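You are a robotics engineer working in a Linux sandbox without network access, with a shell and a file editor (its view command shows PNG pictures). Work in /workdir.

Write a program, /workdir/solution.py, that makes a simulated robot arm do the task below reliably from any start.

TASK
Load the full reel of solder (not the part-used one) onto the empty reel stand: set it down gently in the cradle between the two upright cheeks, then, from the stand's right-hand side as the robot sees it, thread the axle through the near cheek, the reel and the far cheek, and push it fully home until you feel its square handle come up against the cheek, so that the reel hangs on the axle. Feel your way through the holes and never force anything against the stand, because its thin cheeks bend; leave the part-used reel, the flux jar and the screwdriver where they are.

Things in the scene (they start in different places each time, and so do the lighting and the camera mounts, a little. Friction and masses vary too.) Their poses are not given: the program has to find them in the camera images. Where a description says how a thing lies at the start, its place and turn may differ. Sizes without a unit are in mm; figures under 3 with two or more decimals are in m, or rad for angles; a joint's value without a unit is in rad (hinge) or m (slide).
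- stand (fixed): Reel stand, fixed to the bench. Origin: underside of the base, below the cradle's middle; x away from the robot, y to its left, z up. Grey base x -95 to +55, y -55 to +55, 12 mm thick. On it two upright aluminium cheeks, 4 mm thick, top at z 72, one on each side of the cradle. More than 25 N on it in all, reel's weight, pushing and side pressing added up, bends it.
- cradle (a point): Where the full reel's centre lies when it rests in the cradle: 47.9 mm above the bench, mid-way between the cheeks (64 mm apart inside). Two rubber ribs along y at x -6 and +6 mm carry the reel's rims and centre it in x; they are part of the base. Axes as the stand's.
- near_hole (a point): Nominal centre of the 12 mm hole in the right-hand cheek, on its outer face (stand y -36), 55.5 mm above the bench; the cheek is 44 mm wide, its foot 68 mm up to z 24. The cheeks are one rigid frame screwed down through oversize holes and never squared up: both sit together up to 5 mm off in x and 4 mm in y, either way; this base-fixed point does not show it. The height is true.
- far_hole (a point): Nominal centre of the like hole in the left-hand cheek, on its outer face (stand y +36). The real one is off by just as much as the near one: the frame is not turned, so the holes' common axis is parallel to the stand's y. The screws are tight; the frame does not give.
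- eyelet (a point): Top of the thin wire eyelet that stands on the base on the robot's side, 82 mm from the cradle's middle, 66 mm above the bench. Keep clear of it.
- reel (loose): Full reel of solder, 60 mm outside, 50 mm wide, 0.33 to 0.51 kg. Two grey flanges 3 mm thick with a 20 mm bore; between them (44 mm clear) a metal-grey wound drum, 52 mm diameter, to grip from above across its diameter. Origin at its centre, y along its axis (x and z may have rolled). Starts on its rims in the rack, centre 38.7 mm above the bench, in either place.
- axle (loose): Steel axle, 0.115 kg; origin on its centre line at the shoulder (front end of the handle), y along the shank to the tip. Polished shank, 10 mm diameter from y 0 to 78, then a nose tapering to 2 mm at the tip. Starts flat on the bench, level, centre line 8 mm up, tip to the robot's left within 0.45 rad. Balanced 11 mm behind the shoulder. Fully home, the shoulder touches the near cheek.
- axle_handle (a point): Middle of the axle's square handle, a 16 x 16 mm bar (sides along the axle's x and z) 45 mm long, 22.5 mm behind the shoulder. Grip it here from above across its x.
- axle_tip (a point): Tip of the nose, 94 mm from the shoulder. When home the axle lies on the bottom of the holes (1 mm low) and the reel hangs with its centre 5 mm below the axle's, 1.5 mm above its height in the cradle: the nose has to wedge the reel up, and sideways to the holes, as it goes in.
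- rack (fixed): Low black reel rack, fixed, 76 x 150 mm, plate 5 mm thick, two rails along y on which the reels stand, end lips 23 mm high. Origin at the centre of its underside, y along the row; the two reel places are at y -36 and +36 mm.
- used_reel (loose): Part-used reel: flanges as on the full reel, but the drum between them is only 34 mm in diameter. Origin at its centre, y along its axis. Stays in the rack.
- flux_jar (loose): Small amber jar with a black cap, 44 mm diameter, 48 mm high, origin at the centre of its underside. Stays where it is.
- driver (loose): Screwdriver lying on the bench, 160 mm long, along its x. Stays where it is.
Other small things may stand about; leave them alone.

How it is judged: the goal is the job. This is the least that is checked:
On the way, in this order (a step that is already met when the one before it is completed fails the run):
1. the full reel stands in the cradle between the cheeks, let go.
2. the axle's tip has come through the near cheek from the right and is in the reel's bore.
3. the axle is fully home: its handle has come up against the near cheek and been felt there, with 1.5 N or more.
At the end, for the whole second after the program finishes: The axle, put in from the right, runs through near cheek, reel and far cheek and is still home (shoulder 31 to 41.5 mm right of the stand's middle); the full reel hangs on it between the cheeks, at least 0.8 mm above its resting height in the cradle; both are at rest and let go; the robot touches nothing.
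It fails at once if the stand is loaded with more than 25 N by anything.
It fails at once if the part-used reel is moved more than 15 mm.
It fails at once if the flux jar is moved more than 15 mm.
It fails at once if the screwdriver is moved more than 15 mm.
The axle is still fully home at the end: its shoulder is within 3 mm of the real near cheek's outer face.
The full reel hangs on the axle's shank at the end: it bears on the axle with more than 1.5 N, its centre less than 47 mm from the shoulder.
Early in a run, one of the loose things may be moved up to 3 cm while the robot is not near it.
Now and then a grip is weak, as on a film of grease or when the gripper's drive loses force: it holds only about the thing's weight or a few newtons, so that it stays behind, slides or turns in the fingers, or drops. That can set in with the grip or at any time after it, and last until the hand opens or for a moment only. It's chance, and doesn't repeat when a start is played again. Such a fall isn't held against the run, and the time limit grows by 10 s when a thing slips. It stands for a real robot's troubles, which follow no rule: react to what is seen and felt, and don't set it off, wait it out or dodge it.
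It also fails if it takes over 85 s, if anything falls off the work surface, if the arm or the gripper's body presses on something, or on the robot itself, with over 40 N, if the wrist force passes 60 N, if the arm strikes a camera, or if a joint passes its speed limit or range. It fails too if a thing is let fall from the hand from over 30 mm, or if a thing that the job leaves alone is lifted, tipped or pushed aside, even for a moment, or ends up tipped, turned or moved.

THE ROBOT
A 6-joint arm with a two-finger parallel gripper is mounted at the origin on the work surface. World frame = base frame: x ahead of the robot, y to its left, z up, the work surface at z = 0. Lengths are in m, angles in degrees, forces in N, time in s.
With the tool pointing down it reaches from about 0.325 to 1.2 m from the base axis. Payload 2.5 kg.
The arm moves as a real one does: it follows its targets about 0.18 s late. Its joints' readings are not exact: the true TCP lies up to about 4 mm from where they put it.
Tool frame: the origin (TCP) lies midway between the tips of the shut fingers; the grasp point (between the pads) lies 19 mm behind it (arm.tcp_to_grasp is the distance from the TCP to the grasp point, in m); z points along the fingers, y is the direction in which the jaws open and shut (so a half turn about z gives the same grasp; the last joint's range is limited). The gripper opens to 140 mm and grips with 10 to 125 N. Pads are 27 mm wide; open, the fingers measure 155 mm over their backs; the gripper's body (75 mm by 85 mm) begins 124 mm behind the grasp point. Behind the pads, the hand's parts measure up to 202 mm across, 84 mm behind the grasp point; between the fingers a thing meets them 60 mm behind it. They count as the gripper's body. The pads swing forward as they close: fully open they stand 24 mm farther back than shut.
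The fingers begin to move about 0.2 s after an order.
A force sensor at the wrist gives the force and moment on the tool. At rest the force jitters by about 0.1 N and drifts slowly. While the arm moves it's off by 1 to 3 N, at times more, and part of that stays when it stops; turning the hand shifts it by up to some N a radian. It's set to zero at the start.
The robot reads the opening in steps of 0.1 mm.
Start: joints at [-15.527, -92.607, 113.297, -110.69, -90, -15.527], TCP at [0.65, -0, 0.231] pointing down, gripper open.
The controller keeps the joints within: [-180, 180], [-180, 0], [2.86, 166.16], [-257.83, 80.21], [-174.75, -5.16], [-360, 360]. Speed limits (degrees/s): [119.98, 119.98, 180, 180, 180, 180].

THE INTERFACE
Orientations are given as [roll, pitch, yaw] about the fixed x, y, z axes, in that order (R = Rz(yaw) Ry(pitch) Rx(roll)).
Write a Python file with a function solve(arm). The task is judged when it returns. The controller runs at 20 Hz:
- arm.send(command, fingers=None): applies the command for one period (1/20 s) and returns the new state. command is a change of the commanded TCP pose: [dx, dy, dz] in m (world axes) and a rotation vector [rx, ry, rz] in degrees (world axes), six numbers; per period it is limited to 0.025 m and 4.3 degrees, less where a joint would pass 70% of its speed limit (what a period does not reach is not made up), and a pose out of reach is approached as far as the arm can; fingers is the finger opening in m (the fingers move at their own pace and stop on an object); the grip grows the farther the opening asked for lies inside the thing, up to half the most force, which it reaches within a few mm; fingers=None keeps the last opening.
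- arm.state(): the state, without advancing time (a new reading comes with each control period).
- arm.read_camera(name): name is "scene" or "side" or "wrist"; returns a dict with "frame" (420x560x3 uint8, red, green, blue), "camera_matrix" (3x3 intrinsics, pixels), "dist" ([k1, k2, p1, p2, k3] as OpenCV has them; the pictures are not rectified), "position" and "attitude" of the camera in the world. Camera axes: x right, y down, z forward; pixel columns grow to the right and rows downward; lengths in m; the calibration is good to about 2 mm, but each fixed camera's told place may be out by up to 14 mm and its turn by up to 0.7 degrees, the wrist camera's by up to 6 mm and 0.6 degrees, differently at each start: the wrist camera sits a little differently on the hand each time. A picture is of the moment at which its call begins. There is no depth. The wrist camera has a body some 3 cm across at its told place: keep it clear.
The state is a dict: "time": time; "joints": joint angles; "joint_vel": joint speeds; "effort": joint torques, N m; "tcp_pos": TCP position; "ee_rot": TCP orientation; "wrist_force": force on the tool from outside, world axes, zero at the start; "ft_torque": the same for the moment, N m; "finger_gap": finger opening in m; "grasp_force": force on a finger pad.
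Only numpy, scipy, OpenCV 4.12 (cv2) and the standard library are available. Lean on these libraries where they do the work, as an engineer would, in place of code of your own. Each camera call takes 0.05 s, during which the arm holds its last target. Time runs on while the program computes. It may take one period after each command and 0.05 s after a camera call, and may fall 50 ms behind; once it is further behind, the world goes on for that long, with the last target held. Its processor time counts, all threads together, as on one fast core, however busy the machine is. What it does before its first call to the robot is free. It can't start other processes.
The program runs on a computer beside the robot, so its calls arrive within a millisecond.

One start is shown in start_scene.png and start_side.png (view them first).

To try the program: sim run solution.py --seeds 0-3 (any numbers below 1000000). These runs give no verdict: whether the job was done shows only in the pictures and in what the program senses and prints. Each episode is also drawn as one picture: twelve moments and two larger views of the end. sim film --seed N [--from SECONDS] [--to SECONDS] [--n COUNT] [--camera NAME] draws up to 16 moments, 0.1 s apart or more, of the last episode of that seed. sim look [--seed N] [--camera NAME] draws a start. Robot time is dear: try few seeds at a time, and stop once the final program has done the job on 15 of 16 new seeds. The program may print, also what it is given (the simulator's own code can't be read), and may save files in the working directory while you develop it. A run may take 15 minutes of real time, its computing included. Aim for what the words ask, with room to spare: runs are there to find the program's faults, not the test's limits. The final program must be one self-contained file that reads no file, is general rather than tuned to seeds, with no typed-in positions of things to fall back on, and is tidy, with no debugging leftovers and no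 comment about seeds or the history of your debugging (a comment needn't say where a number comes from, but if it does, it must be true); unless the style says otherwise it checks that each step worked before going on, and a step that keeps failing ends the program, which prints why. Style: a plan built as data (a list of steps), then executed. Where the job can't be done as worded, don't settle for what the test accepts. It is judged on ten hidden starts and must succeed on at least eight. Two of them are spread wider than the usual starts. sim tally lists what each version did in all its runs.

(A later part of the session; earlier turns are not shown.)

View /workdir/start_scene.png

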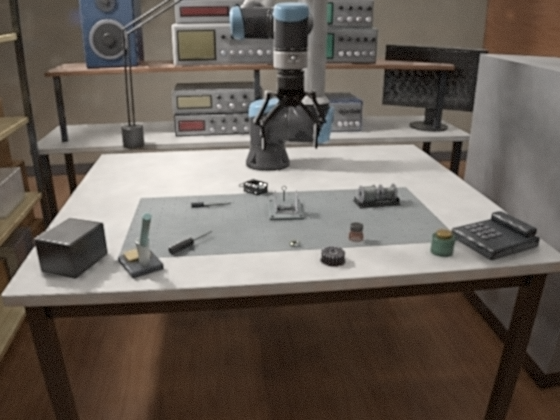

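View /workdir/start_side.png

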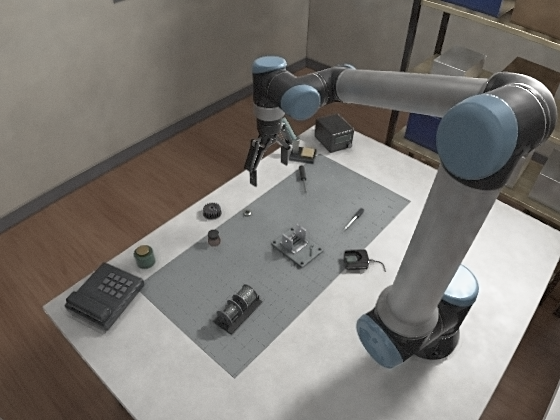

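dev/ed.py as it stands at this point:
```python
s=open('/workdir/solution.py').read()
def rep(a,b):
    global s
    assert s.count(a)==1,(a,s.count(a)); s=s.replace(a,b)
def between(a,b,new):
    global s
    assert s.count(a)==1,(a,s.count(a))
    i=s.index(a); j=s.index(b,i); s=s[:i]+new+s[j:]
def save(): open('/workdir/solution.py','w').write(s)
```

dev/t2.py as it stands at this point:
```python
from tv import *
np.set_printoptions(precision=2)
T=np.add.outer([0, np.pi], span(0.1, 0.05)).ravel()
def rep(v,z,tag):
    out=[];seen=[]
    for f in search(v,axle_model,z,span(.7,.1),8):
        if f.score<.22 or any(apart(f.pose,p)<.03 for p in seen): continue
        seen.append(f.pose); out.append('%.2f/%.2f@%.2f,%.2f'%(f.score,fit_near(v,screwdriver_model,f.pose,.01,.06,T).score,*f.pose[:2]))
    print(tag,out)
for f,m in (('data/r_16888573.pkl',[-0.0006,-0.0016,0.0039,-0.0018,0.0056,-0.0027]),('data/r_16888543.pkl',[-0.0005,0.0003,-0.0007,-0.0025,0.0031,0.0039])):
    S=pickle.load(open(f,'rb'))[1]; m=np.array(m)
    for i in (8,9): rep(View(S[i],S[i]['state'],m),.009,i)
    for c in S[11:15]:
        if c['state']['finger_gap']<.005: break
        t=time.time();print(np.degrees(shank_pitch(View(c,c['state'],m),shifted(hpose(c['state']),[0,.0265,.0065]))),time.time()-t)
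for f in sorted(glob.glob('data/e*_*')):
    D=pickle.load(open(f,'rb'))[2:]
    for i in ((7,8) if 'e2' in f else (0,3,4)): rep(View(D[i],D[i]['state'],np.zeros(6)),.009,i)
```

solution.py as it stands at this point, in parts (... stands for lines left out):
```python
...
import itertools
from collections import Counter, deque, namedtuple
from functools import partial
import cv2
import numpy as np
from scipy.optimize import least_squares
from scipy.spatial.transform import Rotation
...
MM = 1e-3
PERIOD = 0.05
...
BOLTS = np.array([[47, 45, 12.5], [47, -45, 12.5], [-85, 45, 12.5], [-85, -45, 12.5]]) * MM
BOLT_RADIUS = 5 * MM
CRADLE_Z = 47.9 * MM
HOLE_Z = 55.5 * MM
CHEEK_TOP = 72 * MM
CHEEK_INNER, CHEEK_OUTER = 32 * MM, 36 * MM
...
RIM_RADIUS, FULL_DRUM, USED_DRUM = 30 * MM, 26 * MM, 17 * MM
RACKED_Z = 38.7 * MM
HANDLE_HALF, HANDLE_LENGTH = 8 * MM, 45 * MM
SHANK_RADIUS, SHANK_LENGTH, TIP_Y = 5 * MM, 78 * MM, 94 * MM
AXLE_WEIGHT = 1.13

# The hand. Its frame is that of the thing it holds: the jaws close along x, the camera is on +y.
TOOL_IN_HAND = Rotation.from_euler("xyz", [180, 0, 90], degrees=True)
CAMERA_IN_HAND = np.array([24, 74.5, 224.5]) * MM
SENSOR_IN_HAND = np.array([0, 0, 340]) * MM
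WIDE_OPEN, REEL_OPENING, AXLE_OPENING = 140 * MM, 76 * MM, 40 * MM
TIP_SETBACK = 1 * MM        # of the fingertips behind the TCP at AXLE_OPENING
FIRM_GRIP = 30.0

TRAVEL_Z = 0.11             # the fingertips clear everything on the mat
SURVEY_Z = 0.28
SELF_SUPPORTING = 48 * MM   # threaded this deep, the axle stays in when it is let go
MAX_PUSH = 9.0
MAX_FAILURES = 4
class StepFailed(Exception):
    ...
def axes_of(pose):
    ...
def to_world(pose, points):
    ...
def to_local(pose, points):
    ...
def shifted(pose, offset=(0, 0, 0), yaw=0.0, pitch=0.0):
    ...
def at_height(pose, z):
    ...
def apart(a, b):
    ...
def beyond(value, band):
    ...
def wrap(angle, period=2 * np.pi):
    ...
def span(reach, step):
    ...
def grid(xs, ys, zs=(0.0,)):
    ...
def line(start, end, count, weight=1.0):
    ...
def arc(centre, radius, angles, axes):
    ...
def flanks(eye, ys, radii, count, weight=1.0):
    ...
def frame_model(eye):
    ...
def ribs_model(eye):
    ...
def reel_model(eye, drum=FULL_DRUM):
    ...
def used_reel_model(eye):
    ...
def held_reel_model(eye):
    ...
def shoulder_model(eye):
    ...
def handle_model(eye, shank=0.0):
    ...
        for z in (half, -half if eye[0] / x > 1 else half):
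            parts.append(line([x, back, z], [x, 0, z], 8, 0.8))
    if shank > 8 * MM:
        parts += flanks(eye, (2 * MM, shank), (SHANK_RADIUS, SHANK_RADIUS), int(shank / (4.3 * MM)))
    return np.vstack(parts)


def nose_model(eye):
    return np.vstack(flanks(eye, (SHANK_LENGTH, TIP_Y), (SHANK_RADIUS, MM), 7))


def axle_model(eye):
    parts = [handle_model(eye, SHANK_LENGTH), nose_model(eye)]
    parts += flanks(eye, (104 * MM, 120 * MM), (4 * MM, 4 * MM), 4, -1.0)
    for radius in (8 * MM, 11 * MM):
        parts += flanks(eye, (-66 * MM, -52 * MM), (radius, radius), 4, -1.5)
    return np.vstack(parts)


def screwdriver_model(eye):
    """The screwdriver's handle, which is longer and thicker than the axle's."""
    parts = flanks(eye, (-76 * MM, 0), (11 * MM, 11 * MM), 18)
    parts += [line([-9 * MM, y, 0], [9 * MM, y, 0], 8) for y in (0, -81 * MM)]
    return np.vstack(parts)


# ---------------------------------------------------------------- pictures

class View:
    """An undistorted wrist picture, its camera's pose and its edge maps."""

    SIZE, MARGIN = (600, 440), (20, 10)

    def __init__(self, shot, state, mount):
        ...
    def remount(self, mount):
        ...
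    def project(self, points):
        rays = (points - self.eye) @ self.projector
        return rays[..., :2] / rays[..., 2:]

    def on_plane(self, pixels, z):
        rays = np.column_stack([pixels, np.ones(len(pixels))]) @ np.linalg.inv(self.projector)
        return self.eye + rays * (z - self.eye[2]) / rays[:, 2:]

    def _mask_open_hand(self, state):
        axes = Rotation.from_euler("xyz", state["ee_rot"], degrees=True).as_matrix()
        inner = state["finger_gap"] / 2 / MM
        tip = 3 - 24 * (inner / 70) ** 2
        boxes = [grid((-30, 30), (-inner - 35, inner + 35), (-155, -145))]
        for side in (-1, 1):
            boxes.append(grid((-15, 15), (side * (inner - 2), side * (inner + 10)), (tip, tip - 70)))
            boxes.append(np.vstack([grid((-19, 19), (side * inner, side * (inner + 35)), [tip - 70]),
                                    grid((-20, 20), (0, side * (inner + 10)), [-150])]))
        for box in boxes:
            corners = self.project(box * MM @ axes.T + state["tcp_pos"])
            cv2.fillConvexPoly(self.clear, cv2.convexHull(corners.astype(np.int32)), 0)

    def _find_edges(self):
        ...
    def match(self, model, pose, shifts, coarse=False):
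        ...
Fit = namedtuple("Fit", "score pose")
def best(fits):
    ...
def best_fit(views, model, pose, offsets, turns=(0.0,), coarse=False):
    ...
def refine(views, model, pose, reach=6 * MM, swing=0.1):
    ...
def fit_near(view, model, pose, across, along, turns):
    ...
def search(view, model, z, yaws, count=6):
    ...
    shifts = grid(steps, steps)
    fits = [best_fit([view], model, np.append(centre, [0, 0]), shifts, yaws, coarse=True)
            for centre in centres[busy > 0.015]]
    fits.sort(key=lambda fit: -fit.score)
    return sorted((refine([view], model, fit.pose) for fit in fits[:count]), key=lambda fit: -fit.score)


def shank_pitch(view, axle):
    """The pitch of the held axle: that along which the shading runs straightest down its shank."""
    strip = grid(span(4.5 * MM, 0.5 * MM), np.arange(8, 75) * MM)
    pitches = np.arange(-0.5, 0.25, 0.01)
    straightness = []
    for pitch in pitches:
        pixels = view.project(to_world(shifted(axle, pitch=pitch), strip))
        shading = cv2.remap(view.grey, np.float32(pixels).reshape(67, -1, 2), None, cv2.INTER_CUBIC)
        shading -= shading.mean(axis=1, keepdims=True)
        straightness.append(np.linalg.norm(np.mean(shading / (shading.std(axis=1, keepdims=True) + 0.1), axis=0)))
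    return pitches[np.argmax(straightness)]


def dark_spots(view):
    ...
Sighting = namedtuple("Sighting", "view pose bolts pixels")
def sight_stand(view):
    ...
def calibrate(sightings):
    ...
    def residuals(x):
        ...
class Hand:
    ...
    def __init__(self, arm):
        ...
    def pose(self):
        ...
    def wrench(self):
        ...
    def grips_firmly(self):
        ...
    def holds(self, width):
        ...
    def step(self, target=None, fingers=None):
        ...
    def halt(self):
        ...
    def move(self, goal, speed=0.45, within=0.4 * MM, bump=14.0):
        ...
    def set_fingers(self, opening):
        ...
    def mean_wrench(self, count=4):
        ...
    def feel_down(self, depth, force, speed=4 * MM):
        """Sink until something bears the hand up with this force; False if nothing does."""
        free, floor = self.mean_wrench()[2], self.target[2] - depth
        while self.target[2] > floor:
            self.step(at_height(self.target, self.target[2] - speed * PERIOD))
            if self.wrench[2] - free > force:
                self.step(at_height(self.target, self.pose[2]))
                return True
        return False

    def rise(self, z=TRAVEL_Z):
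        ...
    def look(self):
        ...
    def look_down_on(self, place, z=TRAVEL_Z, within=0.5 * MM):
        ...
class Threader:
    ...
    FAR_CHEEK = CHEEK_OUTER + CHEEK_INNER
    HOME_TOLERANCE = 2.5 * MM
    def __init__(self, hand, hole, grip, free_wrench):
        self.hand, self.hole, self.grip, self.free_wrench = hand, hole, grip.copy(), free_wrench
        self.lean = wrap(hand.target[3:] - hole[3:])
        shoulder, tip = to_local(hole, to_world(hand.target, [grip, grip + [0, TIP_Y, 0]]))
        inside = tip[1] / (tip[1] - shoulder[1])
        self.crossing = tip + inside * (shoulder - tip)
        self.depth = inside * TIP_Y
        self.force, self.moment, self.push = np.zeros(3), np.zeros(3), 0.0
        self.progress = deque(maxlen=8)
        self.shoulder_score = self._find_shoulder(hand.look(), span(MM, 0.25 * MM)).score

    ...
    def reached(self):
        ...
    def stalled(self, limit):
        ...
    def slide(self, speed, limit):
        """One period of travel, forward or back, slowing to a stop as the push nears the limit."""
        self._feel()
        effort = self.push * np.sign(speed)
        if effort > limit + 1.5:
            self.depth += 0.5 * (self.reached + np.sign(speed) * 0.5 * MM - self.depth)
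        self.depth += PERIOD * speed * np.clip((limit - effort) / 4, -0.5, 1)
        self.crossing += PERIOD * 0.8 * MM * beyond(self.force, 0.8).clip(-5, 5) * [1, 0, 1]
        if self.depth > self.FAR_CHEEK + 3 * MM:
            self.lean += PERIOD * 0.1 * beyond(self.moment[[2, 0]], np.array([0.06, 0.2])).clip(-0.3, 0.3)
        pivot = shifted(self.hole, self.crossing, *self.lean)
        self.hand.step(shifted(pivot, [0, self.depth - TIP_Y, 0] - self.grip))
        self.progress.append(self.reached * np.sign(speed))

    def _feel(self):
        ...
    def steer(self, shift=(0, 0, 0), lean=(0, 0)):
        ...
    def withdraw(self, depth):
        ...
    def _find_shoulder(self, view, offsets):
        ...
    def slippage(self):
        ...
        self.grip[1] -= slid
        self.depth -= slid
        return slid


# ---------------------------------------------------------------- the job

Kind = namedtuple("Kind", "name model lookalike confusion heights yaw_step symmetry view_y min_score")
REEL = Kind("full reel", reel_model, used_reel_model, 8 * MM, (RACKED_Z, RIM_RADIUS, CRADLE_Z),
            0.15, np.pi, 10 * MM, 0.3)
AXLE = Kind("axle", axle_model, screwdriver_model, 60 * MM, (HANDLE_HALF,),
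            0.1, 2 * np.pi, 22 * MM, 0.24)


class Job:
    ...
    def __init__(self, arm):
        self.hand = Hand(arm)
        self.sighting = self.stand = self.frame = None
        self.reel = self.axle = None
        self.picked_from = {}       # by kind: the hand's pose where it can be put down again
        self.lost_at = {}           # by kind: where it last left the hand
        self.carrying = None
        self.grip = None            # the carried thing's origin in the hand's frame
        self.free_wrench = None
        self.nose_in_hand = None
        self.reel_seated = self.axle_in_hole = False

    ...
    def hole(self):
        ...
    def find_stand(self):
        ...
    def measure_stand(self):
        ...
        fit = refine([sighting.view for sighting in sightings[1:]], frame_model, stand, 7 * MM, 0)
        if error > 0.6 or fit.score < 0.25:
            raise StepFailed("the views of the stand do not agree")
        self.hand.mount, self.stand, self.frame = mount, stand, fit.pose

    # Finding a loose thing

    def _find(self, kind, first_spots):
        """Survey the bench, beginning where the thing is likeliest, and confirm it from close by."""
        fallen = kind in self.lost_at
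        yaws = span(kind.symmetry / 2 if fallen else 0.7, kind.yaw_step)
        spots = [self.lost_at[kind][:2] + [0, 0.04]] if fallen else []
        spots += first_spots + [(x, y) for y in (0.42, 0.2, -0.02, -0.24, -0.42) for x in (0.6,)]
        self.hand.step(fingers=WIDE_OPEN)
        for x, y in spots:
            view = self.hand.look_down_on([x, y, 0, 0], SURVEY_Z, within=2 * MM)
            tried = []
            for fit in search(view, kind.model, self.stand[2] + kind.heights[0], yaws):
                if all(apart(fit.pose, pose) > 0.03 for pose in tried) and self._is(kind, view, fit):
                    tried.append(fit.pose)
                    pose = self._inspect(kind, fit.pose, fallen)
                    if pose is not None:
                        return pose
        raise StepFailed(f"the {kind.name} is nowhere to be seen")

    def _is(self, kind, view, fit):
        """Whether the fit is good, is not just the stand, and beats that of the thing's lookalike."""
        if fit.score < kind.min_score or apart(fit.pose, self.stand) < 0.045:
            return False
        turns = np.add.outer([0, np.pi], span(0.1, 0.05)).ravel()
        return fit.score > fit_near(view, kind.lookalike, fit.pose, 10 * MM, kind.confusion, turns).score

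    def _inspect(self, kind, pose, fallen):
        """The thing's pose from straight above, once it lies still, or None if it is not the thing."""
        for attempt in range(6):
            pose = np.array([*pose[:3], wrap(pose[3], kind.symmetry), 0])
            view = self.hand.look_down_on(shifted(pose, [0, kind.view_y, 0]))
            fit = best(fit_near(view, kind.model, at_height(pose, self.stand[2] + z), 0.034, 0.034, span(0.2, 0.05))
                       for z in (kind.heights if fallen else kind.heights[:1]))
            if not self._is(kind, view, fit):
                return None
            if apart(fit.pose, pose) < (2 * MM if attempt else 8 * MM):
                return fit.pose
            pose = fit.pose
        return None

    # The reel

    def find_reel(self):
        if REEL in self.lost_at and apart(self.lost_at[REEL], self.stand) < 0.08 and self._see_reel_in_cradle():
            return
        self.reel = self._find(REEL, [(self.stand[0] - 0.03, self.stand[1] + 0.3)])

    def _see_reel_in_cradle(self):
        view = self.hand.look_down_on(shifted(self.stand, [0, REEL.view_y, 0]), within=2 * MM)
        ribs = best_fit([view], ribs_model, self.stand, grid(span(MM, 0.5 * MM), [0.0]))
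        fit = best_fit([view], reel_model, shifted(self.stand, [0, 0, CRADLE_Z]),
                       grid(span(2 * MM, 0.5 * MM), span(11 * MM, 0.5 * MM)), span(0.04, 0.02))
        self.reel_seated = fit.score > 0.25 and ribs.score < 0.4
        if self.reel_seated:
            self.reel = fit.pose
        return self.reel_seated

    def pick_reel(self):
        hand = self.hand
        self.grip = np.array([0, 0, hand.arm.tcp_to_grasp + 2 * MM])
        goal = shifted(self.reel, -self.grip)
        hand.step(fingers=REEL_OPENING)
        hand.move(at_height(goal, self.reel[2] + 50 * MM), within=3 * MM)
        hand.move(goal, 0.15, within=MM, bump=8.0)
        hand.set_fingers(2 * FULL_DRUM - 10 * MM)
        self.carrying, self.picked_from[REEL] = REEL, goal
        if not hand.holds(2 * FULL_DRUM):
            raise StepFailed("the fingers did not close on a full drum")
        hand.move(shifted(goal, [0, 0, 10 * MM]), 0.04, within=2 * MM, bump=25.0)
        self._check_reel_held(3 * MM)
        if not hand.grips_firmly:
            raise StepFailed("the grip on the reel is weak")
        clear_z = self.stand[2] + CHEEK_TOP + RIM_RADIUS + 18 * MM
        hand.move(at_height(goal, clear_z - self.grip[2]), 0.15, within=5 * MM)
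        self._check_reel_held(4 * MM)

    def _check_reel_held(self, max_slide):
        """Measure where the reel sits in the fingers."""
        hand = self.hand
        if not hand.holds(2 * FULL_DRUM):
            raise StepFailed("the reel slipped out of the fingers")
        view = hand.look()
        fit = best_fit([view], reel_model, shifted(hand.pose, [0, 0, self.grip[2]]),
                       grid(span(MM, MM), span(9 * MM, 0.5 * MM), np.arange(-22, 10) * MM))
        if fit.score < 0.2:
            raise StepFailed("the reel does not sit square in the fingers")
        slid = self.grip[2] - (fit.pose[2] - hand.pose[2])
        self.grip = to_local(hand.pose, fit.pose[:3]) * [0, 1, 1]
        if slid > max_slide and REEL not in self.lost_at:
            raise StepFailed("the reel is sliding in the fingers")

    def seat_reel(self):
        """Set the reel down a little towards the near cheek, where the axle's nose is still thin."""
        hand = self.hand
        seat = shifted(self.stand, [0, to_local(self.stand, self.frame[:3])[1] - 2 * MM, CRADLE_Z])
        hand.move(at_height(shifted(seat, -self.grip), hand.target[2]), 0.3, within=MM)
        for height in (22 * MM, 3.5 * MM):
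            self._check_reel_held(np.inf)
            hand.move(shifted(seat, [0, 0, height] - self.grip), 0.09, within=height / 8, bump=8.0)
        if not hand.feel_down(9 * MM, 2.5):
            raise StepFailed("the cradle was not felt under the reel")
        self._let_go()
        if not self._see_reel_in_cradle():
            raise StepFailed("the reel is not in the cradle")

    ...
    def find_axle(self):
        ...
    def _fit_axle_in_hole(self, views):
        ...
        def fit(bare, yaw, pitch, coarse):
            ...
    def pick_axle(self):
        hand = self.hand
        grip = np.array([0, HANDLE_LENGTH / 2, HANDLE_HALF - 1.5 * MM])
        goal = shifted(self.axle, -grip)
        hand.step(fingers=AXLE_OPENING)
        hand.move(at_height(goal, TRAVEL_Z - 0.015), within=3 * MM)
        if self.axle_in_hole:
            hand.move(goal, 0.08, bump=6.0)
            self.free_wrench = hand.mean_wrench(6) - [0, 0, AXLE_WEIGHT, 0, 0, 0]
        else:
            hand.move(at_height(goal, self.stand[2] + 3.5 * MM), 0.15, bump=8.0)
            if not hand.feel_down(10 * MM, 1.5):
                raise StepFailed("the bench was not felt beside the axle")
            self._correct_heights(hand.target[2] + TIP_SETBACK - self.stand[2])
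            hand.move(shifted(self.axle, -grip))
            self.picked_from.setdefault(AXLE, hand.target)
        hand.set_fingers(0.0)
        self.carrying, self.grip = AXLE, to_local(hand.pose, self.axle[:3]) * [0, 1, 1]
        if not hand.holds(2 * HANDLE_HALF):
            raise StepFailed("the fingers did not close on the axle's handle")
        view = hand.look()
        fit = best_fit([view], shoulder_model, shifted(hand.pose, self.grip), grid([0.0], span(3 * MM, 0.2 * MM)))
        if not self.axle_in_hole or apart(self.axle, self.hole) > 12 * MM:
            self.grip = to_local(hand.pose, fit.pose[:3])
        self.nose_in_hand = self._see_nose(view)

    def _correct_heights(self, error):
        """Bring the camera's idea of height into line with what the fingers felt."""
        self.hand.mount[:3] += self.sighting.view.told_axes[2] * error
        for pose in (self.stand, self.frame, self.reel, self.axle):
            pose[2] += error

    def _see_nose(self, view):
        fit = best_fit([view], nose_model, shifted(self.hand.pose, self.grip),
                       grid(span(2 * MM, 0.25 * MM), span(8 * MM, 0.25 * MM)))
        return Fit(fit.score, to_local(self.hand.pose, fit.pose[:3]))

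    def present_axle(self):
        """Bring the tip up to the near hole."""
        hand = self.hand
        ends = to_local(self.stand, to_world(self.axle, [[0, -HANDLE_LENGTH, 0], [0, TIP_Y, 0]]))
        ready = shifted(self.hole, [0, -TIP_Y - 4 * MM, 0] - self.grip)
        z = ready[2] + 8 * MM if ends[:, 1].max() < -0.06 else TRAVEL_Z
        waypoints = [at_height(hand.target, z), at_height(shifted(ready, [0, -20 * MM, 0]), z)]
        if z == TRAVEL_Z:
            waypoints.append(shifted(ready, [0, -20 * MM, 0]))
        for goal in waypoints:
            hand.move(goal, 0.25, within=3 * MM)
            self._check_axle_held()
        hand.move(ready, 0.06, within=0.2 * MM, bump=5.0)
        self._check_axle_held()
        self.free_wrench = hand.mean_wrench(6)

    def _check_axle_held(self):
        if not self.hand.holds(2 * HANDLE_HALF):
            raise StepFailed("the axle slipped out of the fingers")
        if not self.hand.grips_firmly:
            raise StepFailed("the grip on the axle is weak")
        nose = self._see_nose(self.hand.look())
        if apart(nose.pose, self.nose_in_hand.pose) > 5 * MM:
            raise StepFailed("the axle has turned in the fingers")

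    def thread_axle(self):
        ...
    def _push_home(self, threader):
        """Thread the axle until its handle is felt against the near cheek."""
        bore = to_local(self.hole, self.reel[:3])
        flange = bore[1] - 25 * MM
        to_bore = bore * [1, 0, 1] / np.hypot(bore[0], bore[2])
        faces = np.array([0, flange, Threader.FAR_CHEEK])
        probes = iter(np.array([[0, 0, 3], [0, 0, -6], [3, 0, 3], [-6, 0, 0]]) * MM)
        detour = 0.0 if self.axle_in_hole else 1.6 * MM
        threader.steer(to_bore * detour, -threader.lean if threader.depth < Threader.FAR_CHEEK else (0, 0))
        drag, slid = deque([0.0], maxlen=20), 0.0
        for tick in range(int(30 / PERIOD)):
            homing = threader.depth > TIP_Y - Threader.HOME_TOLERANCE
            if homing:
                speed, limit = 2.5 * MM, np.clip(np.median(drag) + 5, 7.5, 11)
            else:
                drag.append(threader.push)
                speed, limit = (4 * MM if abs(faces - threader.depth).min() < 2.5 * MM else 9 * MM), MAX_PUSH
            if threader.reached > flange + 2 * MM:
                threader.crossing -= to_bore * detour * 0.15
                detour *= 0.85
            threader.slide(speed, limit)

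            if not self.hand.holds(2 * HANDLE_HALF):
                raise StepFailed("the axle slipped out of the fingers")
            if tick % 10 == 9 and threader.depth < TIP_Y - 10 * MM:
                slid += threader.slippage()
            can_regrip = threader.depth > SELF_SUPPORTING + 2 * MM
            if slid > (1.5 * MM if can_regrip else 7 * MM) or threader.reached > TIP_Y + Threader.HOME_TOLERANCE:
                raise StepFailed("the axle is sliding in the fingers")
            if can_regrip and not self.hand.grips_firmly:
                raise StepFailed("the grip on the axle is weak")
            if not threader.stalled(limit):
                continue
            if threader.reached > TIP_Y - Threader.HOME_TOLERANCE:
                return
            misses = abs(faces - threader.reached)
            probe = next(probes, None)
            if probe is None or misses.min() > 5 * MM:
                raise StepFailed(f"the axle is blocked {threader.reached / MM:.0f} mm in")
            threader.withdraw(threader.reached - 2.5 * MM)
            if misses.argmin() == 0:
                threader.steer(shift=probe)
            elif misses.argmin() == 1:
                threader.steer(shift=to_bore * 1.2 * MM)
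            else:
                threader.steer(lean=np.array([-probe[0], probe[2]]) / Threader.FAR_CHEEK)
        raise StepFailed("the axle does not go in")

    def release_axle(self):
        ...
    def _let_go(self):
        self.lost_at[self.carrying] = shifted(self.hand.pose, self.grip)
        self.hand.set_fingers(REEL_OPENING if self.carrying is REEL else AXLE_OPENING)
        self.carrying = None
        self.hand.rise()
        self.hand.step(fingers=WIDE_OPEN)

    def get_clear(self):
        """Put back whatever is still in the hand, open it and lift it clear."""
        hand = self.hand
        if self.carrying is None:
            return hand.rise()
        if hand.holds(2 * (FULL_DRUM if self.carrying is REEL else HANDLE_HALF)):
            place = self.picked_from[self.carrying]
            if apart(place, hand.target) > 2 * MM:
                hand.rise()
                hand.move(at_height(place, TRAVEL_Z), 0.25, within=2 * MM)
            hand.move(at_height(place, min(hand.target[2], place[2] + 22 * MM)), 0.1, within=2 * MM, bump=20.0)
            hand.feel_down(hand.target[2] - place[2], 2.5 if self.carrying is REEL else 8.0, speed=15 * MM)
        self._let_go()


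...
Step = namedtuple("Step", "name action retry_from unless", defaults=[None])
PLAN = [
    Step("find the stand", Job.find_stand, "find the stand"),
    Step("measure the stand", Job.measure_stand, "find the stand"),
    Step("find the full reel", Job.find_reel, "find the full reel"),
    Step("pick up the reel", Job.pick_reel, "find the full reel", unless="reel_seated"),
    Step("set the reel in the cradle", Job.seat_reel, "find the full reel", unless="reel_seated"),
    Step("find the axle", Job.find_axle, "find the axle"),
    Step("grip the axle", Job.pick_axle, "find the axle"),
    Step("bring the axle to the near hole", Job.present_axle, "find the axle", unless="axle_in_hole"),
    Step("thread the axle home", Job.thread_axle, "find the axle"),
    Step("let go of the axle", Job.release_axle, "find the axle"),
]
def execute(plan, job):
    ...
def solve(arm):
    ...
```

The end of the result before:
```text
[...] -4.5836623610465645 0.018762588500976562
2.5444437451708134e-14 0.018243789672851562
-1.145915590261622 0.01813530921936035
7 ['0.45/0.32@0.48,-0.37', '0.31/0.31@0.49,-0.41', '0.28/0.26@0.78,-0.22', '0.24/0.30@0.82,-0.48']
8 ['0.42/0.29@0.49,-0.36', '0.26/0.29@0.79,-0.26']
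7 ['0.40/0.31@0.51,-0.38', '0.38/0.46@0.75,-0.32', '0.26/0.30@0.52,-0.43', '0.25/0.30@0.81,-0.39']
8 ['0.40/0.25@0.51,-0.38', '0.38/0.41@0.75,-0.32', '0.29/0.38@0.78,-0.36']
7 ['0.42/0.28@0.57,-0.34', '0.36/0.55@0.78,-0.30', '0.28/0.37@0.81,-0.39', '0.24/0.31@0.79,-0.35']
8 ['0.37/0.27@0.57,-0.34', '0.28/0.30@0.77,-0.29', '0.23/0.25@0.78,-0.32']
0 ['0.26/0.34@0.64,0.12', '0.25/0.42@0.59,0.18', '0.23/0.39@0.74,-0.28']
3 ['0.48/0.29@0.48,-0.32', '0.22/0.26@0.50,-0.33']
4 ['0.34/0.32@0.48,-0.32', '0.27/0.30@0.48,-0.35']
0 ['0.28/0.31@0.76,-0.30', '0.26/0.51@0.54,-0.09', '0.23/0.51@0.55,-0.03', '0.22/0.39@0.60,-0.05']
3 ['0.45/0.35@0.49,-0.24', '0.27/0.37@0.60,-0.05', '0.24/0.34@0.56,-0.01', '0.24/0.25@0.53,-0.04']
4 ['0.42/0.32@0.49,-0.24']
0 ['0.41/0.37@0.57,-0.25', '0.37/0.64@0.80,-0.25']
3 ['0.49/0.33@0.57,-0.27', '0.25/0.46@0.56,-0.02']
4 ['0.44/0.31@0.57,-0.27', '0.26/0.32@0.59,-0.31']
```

```bash
cd /workdir/dev; python3 - <<'E'
from ed import *
between("def screwdriver_model","# ---------------------------------------------------------------- pictures","")
between("def nose_model","def axle_model","")
rep("parts = [handle_model(eye, SHANK_LENGTH), nose_model(eye)]\n","parts = [handle_model(eye, SHANK_LENGTH)]\n    parts += flanks(eye, (SHANK_LENGTH, TIP_Y), (SHANK_RADIUS, MM), 7)\n")
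rep("def shank_pitch",'''def is_used_reel(view, fit):
    return fit_near(view, used_reel_model, fit.pose, 10 * MM, 6 * MM, span(0.1, 0.05)).score > fit.score


def dark_length(view, fit):
    band = view.sample(fit.pose, span(45 * MM, MM), np.arange(-100, 50) * MM)
    middle = np.median(band[:, 41:50], axis=1)
    return np.count_nonzero(middle < 0.72 * np.median(band)) * MM


def is_screwdriver(view, fit):
    """The screwdriver's dark handle is nearly twice as long as the axle's."""
    return dark_length(view, fit) > 66 * MM


def shank_pitch''')
between("    strip = grid(span(4.5","        shading -= ",'''    pitches = np.arange(-0.5, 0.25, 0.02)
    straightness = []
    for pitch in pitches:
        shading = view.sample(shifted(axle, pitch=pitch), span(4.5 * MM, 0.5 * MM), np.arange(8, 75) * MM)
''')
rep("    def _mask_open_hand",'''    def sample(self, pose, xs, ys):
        """The grey levels on a grid in the pose's xy plane, one row for each y."""
        pixels = np.float32(self.project(to_world(pose, grid(xs, ys)))).reshape(len(ys), -1, 2)
        return cv2.remap(self.grey, pixels, None, cv2.INTER_CUBIC, borderMode=cv2.BORDER_REPLICATE)

    def _mask_open_hand''')
rep('''        while self.target[2] > floor:
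            self.step(at_height(self.target, self.target[2] - speed * PERIOD))''','''        while self.target[2] > floor:
            self.step(at_height(self.target, max(self.target[2] - speed * PERIOD, floor)))''')
between('Kind = namedtuple','class Job','''Kind = namedtuple("Kind", "name model is_lookalike height yaw_step symmetry view_y min_score width opening")
REEL = Kind("full reel", reel_model, is_used_reel, height=RACKED_Z, yaw_step=0.15, symmetry=np.pi,
            view_y=10 * MM, min_score=0.28, width=2 * FULL_DRUM, opening=76 * MM)
AXLE = Kind("axle", axle_model, is_screwdriver, height=HANDLE_HALF, yaw_step=0.1, symmetry=2 * np.pi,
            view_y=22 * MM, min_score=0.25, width=2 * HANDLE_HALF, opening=40 * MM)


''')
between("WIDE_OPEN, REEL_OPENING","FIRM_GRIP =","WIDE_OPEN = 140 * MM\nTIP_SETBACK = 1 * MM        # of the fingertips behind the TCP when opened for the axle\n")
rep("REEL_OPENING if self.carrying is REEL else AXLE_OPENING","self.carrying.opening")
rep("2 * (FULL_DRUM if self.carrying is REEL else HANDLE_HALF)","self.carrying.width")
import ed
ed.s=ed.s.replace("REEL_OPENING","REEL.opening").replace("AXLE_OPENING","AXLE.opening").replace("holds(2 * FULL_DRUM)","holds(REEL.width)").replace("holds(2 * HANDLE_HALF)","holds(AXLE.width)").replace("(2 * FULL_DRUM - 10","(REEL.width - 10")
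between("    def _find(self, kind","    def _see_reel_in_cradle",'''    def _find(self, kind, first_spots):
        """Survey the bench, beginning where the thing is likeliest, and confirm it from close by."""
        self.hand.step(fingers=WIDE_OPEN)
        spots, swing = first_spots + [(0.6, y) for y in (0.42, 0.2, -0.02, -0.24, -0.42)], 0.7
        if kind in self.left_at:
            pose = self._inspect(kind, self.left_at[kind])
            if pose is not None:
                return pose
            spots, swing = [self.left_at[kind][:2] + [0, 0.04]] + spots, kind.symmetry / 2
        for x, y in spots:
            view = self.hand.look_down_on([x, y, 0, 0], SURVEY_Z, within=2 * MM)
            tried = []
            for fit in search(view, kind.model, self.stand[2] + kind.height, span(swing, kind.yaw_step)):
                if all(apart(fit.pose, pose) > 0.03 for pose in tried) and self._is(kind, view, fit):
                    tried.append(fit.pose)
                    pose = self._inspect(kind, fit.pose)
                    if pose is not None:
                        return pose
        raise StepFailed(f"the {kind.name} is nowhere to be seen")

    def _is(self, kind, view, fit):
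        return (fit.score > kind.min_score and apart(fit.pose, self.stand) > 0.045
                and not kind.is_lookalike(view, fit))

    def _inspect(self, kind, pose):
        """The thing's pose from straight above, once it lies still, or None if it is not there."""
        for attempt in range(6):
            pose = np.array([*pose[:2], self.stand[2] + kind.height, wrap(pose[3], kind.symmetry), 0])
            view = self.hand.look_down_on(shifted(pose, [0, kind.view_y, 0]), within=MM)
            fit = fit_near(view, kind.model, pose, 0.036, 0.036, span(0.3, 0.05))
            if not self._is(kind, view, fit):
                return None
            if apart(fit.pose, pose) < (4 * MM if attempt else 8 * MM) and abs(fit.pose[3] - pose[3]) < 0.12:
                return fit.pose
            pose = fit.pose
        return None

    # The reel

    def find_reel(self):
        if REEL in self.left_at and apart(self.left_at[REEL], self.stand) < 0.08 and self._see_reel_in_cradle():
            return
        self.reel = self._find(REEL, [(self.stand[0] - 0.03, self.stand[1] + 0.3)])
        if self.rack_place is None:
            self.rack_place = self.reel
        elif np.any(abs(to_local(self.rack_place, self.reel[:3])[:2]) > [8 * MM, 25 * MM]):
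            self.reel = at_height(self.reel, self.stand[2] + RIM_RADIUS)

''')
ed.s=ed.s.replace("lost_at","left_at")
rep("self.reel = self.axle = None","self.reel = self.rack_place = self.axle = None")
rep("        self.nose_in_hand = None\n","")
rep('''        hand.move(shifted(goal, [0, 0, 10 * MM])''','''        fit = best_fit([hand.look()], held_reel_model, shifted(hand.pose, self.grip),
                       grid(span(2 * MM, 0.25 * MM), span(6 * MM, 0.25 * MM)))
        self.grip = to_local(hand.pose, fit.pose[:3])
        hand.move(shifted(goal, [0, 0, 10 * MM])''')
between("        view = hand.look()\n        fit = best_fit([view], reel_model, shifted(hand.pose","    def seat_reel",'''        fit = best_fit([hand.look()], held_reel_model, shifted(hand.pose, self.grip),
                       grid([0.0], [0.0], np.arange(-self.grip[2] - 3 * MM, 2 * MM, 0.25 * MM)))
        if fit.score < 0.2:
            raise StepFailed("the reel does not sit square in the fingers")
        slid = self.grip[2] - (fit.pose[2] - hand.pose[2])
        self.grip[2] -= slid
        if slid > max_slide:
            raise StepFailed("the reel is sliding in the fingers")

''')
rep("shifted(seat, -self.grip)","shifted(seat, [0, -self.grip[1], 0])")
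rep("shifted(seat, [0, 0, height] - self.grip)","shifted(seat, [0, -self.grip[1], height - self.grip[2]])")
rep("hand.feel_down(9 * MM, 2.5)","hand.feel_down(18 * MM, 2.5)")
rep("fit.score > 0.25 and ribs.score < 0.4","fit.score > 0.22 and ribs.score < 0.45")
between("        view = hand.look()\n        fit = best_fit([view], shoulder_model","    def _correct_heights",'''        if apart(self.axle, self.hole) > 12 * MM:
            fit = best_fit([hand.look()], shoulder_model, shifted(hand.pose, self.grip),
                           grid([0.0], span(5 * MM, 0.2 * MM)))
            self.grip = to_local(hand.pose, fit.pose[:3])

''')
between("    def _see_nose","    def present_axle","")
between("        nose = self._see_nose","            raise StepFailed(\"the axle has turned",'''        if abs(shank_pitch(self.hand.look(), shifted(self.hand.pose, self.grip))) > 0.19:
''')
between("        probes = iter(","        detour = 0.0",'''        # What to try, as (shift, lean), when the tip butts against each of those faces.
        nudges = [iter([([0, 0, 4.5 * MM], [0, 0])] * 2),
                  iter([(to_bore * 1.2 * MM, [0, 0])] * 3),
                  iter(([0, 0, 0], lean) for lean in ([0, 0.04], [0, -0.08], [0.04, 0.04], [-0.08, 0]))]
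''')
between("            probe = next(probes","        raise StepFailed(\"the axle does not go in",'''            nudge = next(nudges[misses.argmin()], None)
            if nudge is None or misses.min() > 5 * MM:
                raise StepFailed(f"the axle is blocked {threader.reached / MM:.0f} mm in")
            threader.withdraw(threader.reached - 2.5 * MM)
            threader.steer(*nudge)
''')
rep('''        pivot = shifted(self.hole, self.crossing''','''        elif self.depth < 25 * MM and self.crossing[2] > self.droop:
            # A tip that has to be raised to enter the hole droops in the fingers.
            self.lean[1] += (self.crossing[2] - self.droop) / TIP_Y
            self.droop = self.crossing[2]
        pivot = shifted(self.hole, self.crossing''')
rep("        self.depth = inside * TIP_Y\n","        self.depth = inside * TIP_Y\n        self.droop = 0.5 * MM\n")
rep("hand.feel_down(hand.target[2] - place[2], 2.5 if self.carrying is REEL else 8.0, speed=15 * MM)","hand.feel_down(hand.target[2] - place[2] - 0.5 * MM, 2.5 if self.carrying is REEL else 10.0, 12 * MM)")
save()
E
python3 - <<'E'
s=open('t2.py').read().replace("fit_near(v,screwdriver_model,f.pose,.01,.06,T).score","dark_length(v,f)*10");open('t2.py','w').write(s)
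s=open('wrap.py').read().replace("HOOK=None","HOOK=None\n_sp=shank_pitch\ndef shank_pitch(v,a):\n    r=_sp(v,a); print('   pitch %.2f'%r,end=''); return r\n_trace(Job,'_is',lambda j,r,k,v,f:'%s %.2f %s %s'%(k.name,f.score,r,f.pose[:2]*1e3))");open('wrap.py','w').write(s)
E
OMP_NUM_THREADS=1 python3 t2.py
```

```text
8 ['0.41/0.48@0.57,-0.34', '0.37/0.99@0.79,-0.29', '0.33/0.79@0.79,-0.32', '0.23/0.48@0.58,-0.38', '0.22/0.73@0.81,-0.39']
9 ['0.43/0.48@0.57,-0.33']
-3.437746770784917 0.014748334884643555
8 ['0.38/0.46@0.51,-0.38', '0.38/1.10@0.76,-0.33', '0.27/0.88@0.81,-0.39', '0.27/0.50@0.52,-0.43']
9 ['0.33/0.52@0.50,-0.38']
-4.5836623610465645 0.015354156494140625
-4.5836623610465645 0.015204191207885742
2.5444437451708134e-14 0.014617204666137695
-1.145915590261622 0.015200376510620117
7 ['0.45/0.47@0.48,-0.37', '0.31/0.48@0.49,-0.41', '0.28/0.43@0.78,-0.22', '0.24/0.27@0.82,-0.48']
8 ['0.42/0.53@0.49,-0.36', '0.26/0.43@0.79,-0.26']
7 ['0.40/0.44@0.51,-0.38', '0.38/1.08@0.75,-0.32', '0.26/0.45@0.52,-0.43', '0.25/0.93@0.81,-0.39']
8 ['0.40/0.34@0.51,-0.38', '0.38/1.16@0.75,-0.32', '0.29/0.88@0.78,-0.36']
7 ['0.42/0.49@0.57,-0.34', '0.36/1.00@0.78,-0.30', '0.28/0.96@0.81,-0.39', '0.24/0.25@0.79,-0.35']
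8 ['0.37/0.48@0.57,-0.34', '0.28/0.80@0.77,-0.29', '0.23/0.42@0.78,-0.32']
0 ['0.26/0.46@0.64,0.12', '0.25/0.12@0.59,0.18', '0.23/0.90@0.74,-0.28']
3 ['0.48/0.43@0.48,-0.32', '0.22/0.06@0.50,-0.33']
4 ['0.34/0.66@0.48,-0.32', '0.27/1.08@0.48,-0.35']
0 ['0.28/0.67@0.76,-0.30', '0.26/0.30@0.54,-0.09', '0.23/0.24@0.55,-0.03', '0.22/0.51@0.60,-0.05']
3 ['0.45/0.52@0.49,-0.24', '0.27/0.19@0.60,-0.05', '0.24/0.32@0.56,-0.01', '0.24/0.18@0.53,-0.04']
4 ['0.42/0.53@0.49,-0.24']
0 ['0.41/0.64@0.57,-0.25', '0.37/0.98@0.80,-0.25']
3 ['0.49/0.56@0.57,-0.27', '0.25/0.11@0.56,-0.02']
4 ['0.44/0.75@0.57,-0.27', '0.26/0.52@0.59,-0.31']
```

```bash
cd /workdir/dev; python3 - <<'E'
from ed import *
between("def dark_length","def shank_pitch",'''def is_screwdriver(view, fit):
    """Whether a dark bar too long for the axle's handle lies on the fit, or a thick one beside it."""
    xs, ys = span(45 * MM, MM), np.arange(-130, 60) * MM
    for yaw in (0, -0.12, 0.12):
        pose = shifted(fit.pose, yaw=yaw)
        band = view.sample(view.grey, pose, xs, ys)
        dark = np.uint8(band < 0.7 * np.median(band)) & view.sample(view.clear, pose, xs, ys)
        for part, thickness in ((dark[:, 41:50], 5), (dark, 18)):
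            if cv2.erode(part, np.ones((70, thickness)), borderValue=0).any():
                return True
    return False


''')
rep('''def sample(self, pose, xs, ys):
        """The grey levels on''','''def sample(self, image, pose, xs, ys):
        """The image's values on''')
rep("cv2.remap(self.grey, pixels","cv2.remap(image, pixels")
rep("view.sample(shifted(axle","view.sample(view.grey, shifted(axle")
save()
E
sed -i 's/dark_length(v,f)\*10/is_screwdriver(v,f)/; s/%.2f\/%.2f@/%.2f\/%d@/' t2.py; OMP_NUM_THREADS=1 python3 t2.py | grep '\['; cd ..; cat solution.py dev/wrap.py > dev/t.py; sim run dev/t.py --seeds 5
```

```text
8 ['0.41/0@0.57,-0.34', '0.37/1@0.79,-0.29', '0.33/0@0.79,-0.32', '0.23/0@0.58,-0.38', '0.22/0@0.81,-0.39']
9 ['0.43/0@0.57,-0.33']
8 ['0.38/0@0.51,-0.38', '0.38/1@0.76,-0.33', '0.27/0@0.81,-0.39', '0.27/0@0.52,-0.43']
9 ['0.33/0@0.50,-0.38']
7 ['0.45/0@0.48,-0.37', '0.31/0@0.49,-0.41', '0.28/0@0.78,-0.22', '0.24/0@0.82,-0.48']
8 ['0.42/0@0.49,-0.36', '0.26/0@0.79,-0.26']
7 ['0.40/0@0.51,-0.38', '0.38/1@0.75,-0.32', '0.26/0@0.52,-0.43', '0.25/0@0.81,-0.39']
8 ['0.40/0@0.51,-0.38', '0.38/1@0.75,-0.32', '0.29/0@0.78,-0.36']
7 ['0.42/0@0.57,-0.34', '0.36/1@0.78,-0.30', '0.28/0@0.81,-0.39', '0.24/1@0.79,-0.35']
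8 ['0.37/0@0.57,-0.34', '0.28/1@0.77,-0.29', '0.23/0@0.78,-0.32']
0 ['0.26/0@0.64,0.12', '0.25/0@0.59,0.18', '0.23/1@0.74,-0.28']
3 ['0.48/0@0.48,-0.32', '0.22/0@0.50,-0.33']
4 ['0.34/0@0.48,-0.32', '0.27/0@0.48,-0.35']
0 ['0.28/0@0.76,-0.30', '0.26/0@0.54,-0.09', '0.23/0@0.55,-0.03', '0.22/0@0.60,-0.05']
3 ['0.45/0@0.49,-0.24', '0.27/0@0.60,-0.05', '0.24/0@0.56,-0.01', '0.24/0@0.53,-0.04']
4 ['0.42/0@0.49,-0.24']
0 ['0.41/0@0.57,-0.25', '0.37/1@0.80,-0.25']
3 ['0.49/0@0.57,-0.27', '0.25/0@0.56,-0.02']
4 ['0.44/0@0.57,-0.27', '0.26/0@0.59,-0.31']
seed 5: ran (51.76 s, 0.96 s of it while the program computed)
  peaks (forces smoothed over 0.04 s; joint_speed as a share of its limit): {'wrist_N': 10.51, 'joint_speed': 0.5}
  printed:
       [5.8] measure_stand [ 525.9   116.51    0.29 -108.03] off [-4.8 -1.4] mount [-1.2   1.49  0.99 -7.34 -0.86 -2.1 ]
       [7.3] _is full reel 0.64 True [442.05 374.2 ]
       [9.0] _is full reel 0.63 True [441.99 374.39]
       [9.0] _inspect [441.99 374.39  38.99 285.  ]
       [12.0] _check_reel_held [-0.   1.  20.5]
       [12.9] _check_reel_held [-0.    1.   19.75]
       [14.8] _check_reel_held [-0.  1. 20.]
       [15.8] _check_reel_held [-0.  1. 20.]
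       [20.1] _see_reel_in_cradle True [ 0.  -4.5 47.9]
       [21.9] _is axle 0.45 False [ 484.54 -369.7 ]
       [21.9] _is axle 0.39 True [ 480.4  -369.61]
       [24.0] _is axle 0.44 True [ 481.04 -368.68]
       [24.0] _inspect [ 481.04 -368.68    8.29  185.  ]
       [27.2] _correct_heights 2.00
       [28.0] pick_axle [ 0.   23.67  6.19]
       pitch -0.08   pitch -0.08   pitch -0.06   [48.4] _push_home reached 95.0 cross [-0.23  0.   -0.7 ] lean [ 0.01 -0.03] push 9.3 maxF [1.34 9.25 1.25] maxM [0.24 0.11 0.07]
    Done: the full reel hangs on the axle, which is home
    dev/data/s_18126790.pkl
seed 5 drawn, picture: /workdir/pics/film_12_5.png
1 run
```

```bash
cd /workdir/dev; python3 - <<'E'
from ed import *
between("def is_screwdriver","def shank_pitch",'''def is_screwdriver(view, fit):
    """The screwdriver's dark handle is nearly twice as long as the axle's."""
    band, clear = (view.sample(image, fit.pose, span(45 * MM, MM), np.arange(-100, 50) * MM)
                   for image in (view.grey, view.clear))
    dark = (band < 0.72 * np.median(band)) & (clear > 0)
    return np.count_nonzero(dark[:, 41:50].mean(axis=1) > 0.5) * MM > 1.5 * HANDLE_LENGTH


''')
rep('''                if all(apart(fit.pose, pose) > 0.03 for pose in tried) and self._is(kind, view, fit):
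                    tried.append(fit.pose)
                    pose = self._inspect(kind, fit.pose)
                    if pose is not None:
                        return pose
''','''                if any(apart(fit.pose, pose) < kind.extent for pose in tried):
                    continue
                tried.append(fit.pose)
                pose = self._inspect(kind, fit.pose) if self._is(kind, view, fit) else None
                if pose is not None:
                    return pose
''')
rep("height yaw_step","height extent yaw_step")
rep("height=RACKED_Z, ","height=RACKED_Z, extent=0.03, ")
rep("height=HANDLE_HALF, ","height=HANDLE_HALF, extent=0.09, ")
save()
E
cd ..; cat solution.py dev/wrap.py > dev/t.py; sim run dev/t.py --seeds 6-11
```

```text
seed 6: ran (52.12 s, 1.12 s of it while the program computed)
  peaks (forces smoothed over 0.04 s; joint_speed as a share of its limit): {'wrist_N': 9.22, 'joint_speed': 0.5}
  printed:
       [5.8] measure_stand [555.59 109.33   2.13 -61.4 ] off [5.2 0.8] mount [-1.41 -2.9   4.54 -2.16  1.24  2.93]
       [7.3] _is full reel 0.57 True [533.53 434.11]
       [9.0] _is full reel 0.58 True [533.42 434.54]
       [9.0] _inspect [ 533.42  434.54   40.83 -215.  ]
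       [12.0] _check_reel_held [ 0.25  0.5  18.5 ]
       [13.0] _check_reel_held [ 0.25  0.5  18.  ]
       [15.0] _check_reel_held [ 0.25  0.5  17.75]
       [16.1] _check_reel_held [ 0.25  0.5  17.75]
       [20.4] _see_reel_in_cradle True [-0.  -2.  47.9]
       [22.2] _is axle 0.52 True [ 592.12 -346.38]
       [24.3] _is axle 0.51 True [ 591.97 -345.22]
       [24.3] _inspect [ 591.97 -345.22   10.13 -400.  ]
       [27.8] _correct_heights 0.40
       [28.7] pick_axle [-0.   23.63  6.18]
       pitch -0.02   pitch 0.06   pitch 0.08   [48.7] _push_home reached 94.7 cross [-0.38  0.   -1.05] lean [ 0.01 -0.  ] push 9.2 maxF [1.36 9.25 1.71] maxM [0.2  0.13 0.07]
    Done: the full reel hangs on the axle, which is home
    dev/data/s_18203187.pkl
seed 7: ran (58.13 s, 1.82 s of it while the program computed)
  peaks (forces smoothed over 0.04 s; joint_speed as a share of its limit): {'wrist_N': 12.82, 'joint_speed': 0.49}
  printed:
       [5.7] measure_stand [ 633.    -31.99    1.39 -128.87] off [-2.   2.8] mount [ 2.13 -1.61  2.91  0.87 -0.46 -0.9 ]
       [7.2] _is full reel 0.57 True [542.65 200.4 ]
       [8.9] _is full reel 0.63 True [542.05 200.22]
       [8.9] _inspect [542.05 200.22  40.09 -15.  ]
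       [11.9] _check_reel_held [ 1.25  1.25 20.75]
       [12.9] _check_reel_held [ 1.25  1.25 20.5 ]
       [14.6] _check_reel_held [ 1.25  1.25 20.5 ]
       [15.6] _check_reel_held [ 1.25  1.25 20.25]
       [19.8] _see_reel_in_cradle True [-1.   0.  47.9]
       [21.3] _is axle 0.43 True [ 546.61 -292.29]
       [23.4] _is axle 0.42 True [ 546.02 -292.03]
       [23.4] _inspect [ 546.02 -292.03    9.39  -80.  ]
       [26.9] _correct_heights 0.90
       [27.1] pick_axle [ 1.25  1.25 20.25]
    27.1 s: could not grip the axle: the hand ran into something
       [29.1] _is axle 0.45 True [ 546.52 -293.51]
       [31.2] _is axle 0.41 True [ 546.07 -291.66]
       [31.2] _inspect [ 546.07 -291.66   10.29  -80.  ]
       [34.8] _correct_heights 0.04
       [35.7] pick_axle [ 0.   22.54  6.22]
       pitch -0.02   pitch -0.02   pitch -0.02   [54.7] _push_home reached 94.5 cross [-0.66  0.   -0.71] lean [0. 0.] push 8.9 maxF [1.54 8.88 1.35] maxM [0.17 0.13 0.03]
    Done: the full reel hangs on the axle, which is home
    dev/data/s_18205063.pkl
seed 8: ran (51.37 s, 1.07 s of it while the program computed)
  peaks (forces smoothed over 0.04 s; joint_speed as a share of its limit): {'wrist_N': 9.38, 'joint_speed': 0.49}
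  printed:
       [5.8] measure_stand [581.74 149.22   1.36 144.39] off [ 3.8 -1.2] mount [ 3.29 -4.25  2.27 -5.12 -5.87 -5.03]
       [7.5] _is full reel 0.58 True [550.34 413.28]
       [9.1] _is full reel 0.62 True [549.94 413.49]
       [9.1] _inspect [549.94 413.49  40.06 -15.  ]
       [12.1] _check_reel_held [ 0.5   0.75 20.5 ]
       [13.0] _check_reel_held [ 0.5   0.75 20.25]
       [14.8] _check_reel_held [ 0.5   0.75 20.  ]
       [15.9] _check_reel_held [ 0.5   0.75 20.  ]
       [20.2] _see_reel_in_cradle True [-0.  -4.  47.9]
       [22.0] _is axle 0.52 True [ 634.61 -230.21]
       [24.0] _is axle 0.49 True [ 636.43 -227.59]
       [24.0] _inspect [ 636.43 -227.59    9.36  405.  ]
       [27.4] _correct_heights 1.19
       [28.3] pick_axle [-0.   23.21  6.21]
       pitch -0.10   pitch -0.04   pitch -0.04   [47.9] _push_home reached 94.7 cross [-0.12  0.   -0.89] lean [0. 0.] push 8.6 maxF [1.15 8.63 1.52] maxM [0.18 0.17 0.06]
    Done: the full reel hangs on the axle, which is home
    dev/data/s_18199099.pkl
seed 9: ran (78.92 s, 1.12 s of it while the program computed)
  peaks (forces smoothed over 0.04 s; joint_speed as a share of its limit): {'wrist_N': 11.41, 'joint_speed': 0.5}
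  printed:
       [7.2] measure_stand [ 500.09 -116.32    1.61  142.03] off [1.8 3.4] mount [ -3.81  -2.78   3.19 -10.52   4.59   0.07]
       [8.9] _is full reel 0.60 True [458.64 184.35]
       [10.5] _is full reel 0.62 True [457.05 184.79]
       [10.5] _inspect [457.05 184.79  40.31 -35.  ]
       [13.5] _check_reel_held [ 0.25  1.   20.  ]
       [14.5] _check_reel_held [ 0.25  1.   20.  ]
       [16.5] _check_reel_held [ 0.25  1.   19.75]
       [17.5] _check_reel_held [ 0.25  1.   19.75]
       [21.8] _see_reel_in_cradle True [-1.   0.5 47.9]
       [23.1] _is axle 0.44 False [ 769.87 -270.92]
       [23.1] _is axle 0.42 True [ 504.16 -298.01]
       [25.2] _is axle 0.43 True [ 501.61 -297.89]
       [25.2] _inspect [ 501.61 -297.89    9.61  685.  ]
       [28.7] _correct_heights 0.61
       [29.5] pick_axle [ 0.   23.54  6.19]
       pitch -0.04   pitch -0.2031.2 s: could not bring the axle to the near hole: the axle has turned in the fingers
       [38.4] _is axle 0.42 True [ 501.85 -297.55]
       [38.4] _inspect [ 501.85 -297.55   10.22  685.  ]
       [42.0] _correct_heights 0.01
       [42.9] pick_axle [-0.   23.54  6.19]
       pitch -0.04   pitch -0.2044.6 s: could not bring the axle to the near hole: the axle has turned in the fingers
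       [51.7] _is axle 0.43 True [ 501.69 -297.68]
       [51.7] _inspect [ 501.69 -297.68   10.22  684.99]
       [55.4] _correct_heights 0.00
       [56.2] pick_axle [ 0.   23.52  6.19]
       pitch -0.04   pitch -0.2057.9 s: could not bring the axle to the near hole: the axle has turned in the fingers
       [65.1] _is axle 0.41 True [ 501.85 -297.56]
       [65.1] _inspect [ 501.85 -297.56   10.23  684.98]
       [68.7] _correct_heights 0.00
       [69.6] pick_axle [-0.   23.53  6.19]
       pitch -0.04   pitch -0.2071.3 s: could not bring the axle to the near hole: the axle has turned in the fingers
    Stopped: failed 4 times to bring the axle to the near hole
    dev/data/s_18222848.pkl
seed 10: ran (50.3 s, 1.1 s of it while the program computed)
  peaks (forces smoothed over 0.04 s; joint_speed as a share of its limit): {'wrist_N': 10.45, 'joint_speed': 0.5}
  printed:
       [5.7] measure_stand [ 523.05 -102.98    0.07 -172.78] off [ 0. -3.] mount [ 2.65 -5.01 -0.81 -5.22  7.44  3.25]
       [7.2] _is full reel 0.61 True [471.76 201.62]
       [8.9] _is full reel 0.66 True [470.33 202.25]
       [8.9] _inspect [470.33 202.25  38.77 275.  ]
       [11.9] _check_reel_held [ 0.5   1.25 20.25]
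       [12.8] _check_reel_held [ 0.5   1.25 20.5 ]
       [14.9] _check_reel_held [ 0.5   1.25 20.5 ]
       [15.9] _check_reel_held [ 0.5   1.25 20.25]
       [20.1] _see_reel_in_cradle True [-0.5 -6.5 47.9]
       [21.5] _is axle 0.40 True [ 471.54 -391.47]
       [23.8] _is axle 0.39 True [ 470.94 -391.41]
       [23.8] _inspect [ 470.94 -391.41    8.07 -155.  ]
       [26.9] _correct_heights 2.24
       [27.8] pick_axle [ 0.   23.8   6.18]
       pitch -0.02   pitch 0.10   pitch 0.10   [46.9] _push_home reached 94.8 cross [-0.12  0.   -1.06] lean [0. 0.] push 8.8 maxF [1.14 8.83 1.92] maxM [0.19 0.17 0.07]
    Done: the full reel hangs on the axle, which is home
    dev/data/s_18252480.pkl
seed 11: ran (60.3 s, 1.2 s of it while the program computed)
  peaks (forces smoothed over 0.04 s; joint_speed as a share of its limit): {'wrist_N': 10.24, 'joint_speed': 0.5}
  printed:
       [5.8] measure_stand [ 506.13  109.28    0.19 -237.11] off [-3.6  3.2] mount [-0.79 -7.04 -0.76 -5.37 -7.64  0.41]
       [7.3] _is full reel 0.56 True [458.01 405.74]
       [9.0] _is full reel 0.57 True [457.   405.87]
       [9.0] _inspect [457.   405.87  38.89  50.  ]
       [12.0] _check_reel_held [-0.  1. 20.]
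       [13.0] _check_reel_held [-0.  1. 20.]
       [14.9] _check_reel_held [-0.    1.   19.75]
       [16.0] _check_reel_held [-0.    1.   19.25]
       [20.4] _see_reel_in_cradle True [-1.  -0.5 47.9]
       [22.2] _is axle 0.47 True [ 429.09 -371.13]
       [24.5] _is axle 0.43 True [ 428.34 -373.65]
       [24.5] _inspect [ 428.34 -373.65    8.19 -435.  ]
       [27.6] _correct_heights 2.00
       [28.5] pick_axle [ 0.   27.55  6.2 ]
    29.3 s: could not bring the axle to the near hole: the axle slipped out of the fingers
       [31.2] _is axle 0.42 True [ 420.44 -385.34]
       [31.9] _is axle 0.44 True [ 421.56 -382.56]
       [31.9] _inspect [ 421.56 -382.56   10.2  -384.98]
       [35.6] _correct_heights -0.01
       [36.5] pick_axle [ 0.   24.17  6.2 ]
       pitch -0.16   pitch -0.10   pitch -0.12   [56.9] _push_home reached 95.1 cross [-0.11  0.   -0.69] lean [ 0.   -0.03] push 9.4 maxF [1.48 9.37 1.7 ] maxM [0.24 0.12 0.07]
    Done: the full reel hangs on the axle, which is home
    dev/data/s_18286632.pkl
seed 6 drawn, picture: /workdir/pics/film_18_6.png
seed 7 drawn, picture: /workdir/pics/film_18_7.png
seed 8 drawn, picture: /workdir/pics/film_18_8.png
seed 9 drawn, picture: /workdir/pics/film_18_9.png
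seed 10 drawn, picture: /workdir/pics/film_18_10.png
seed 11 drawn, picture: /workdir/pics/film_18_11.png
6 run
```

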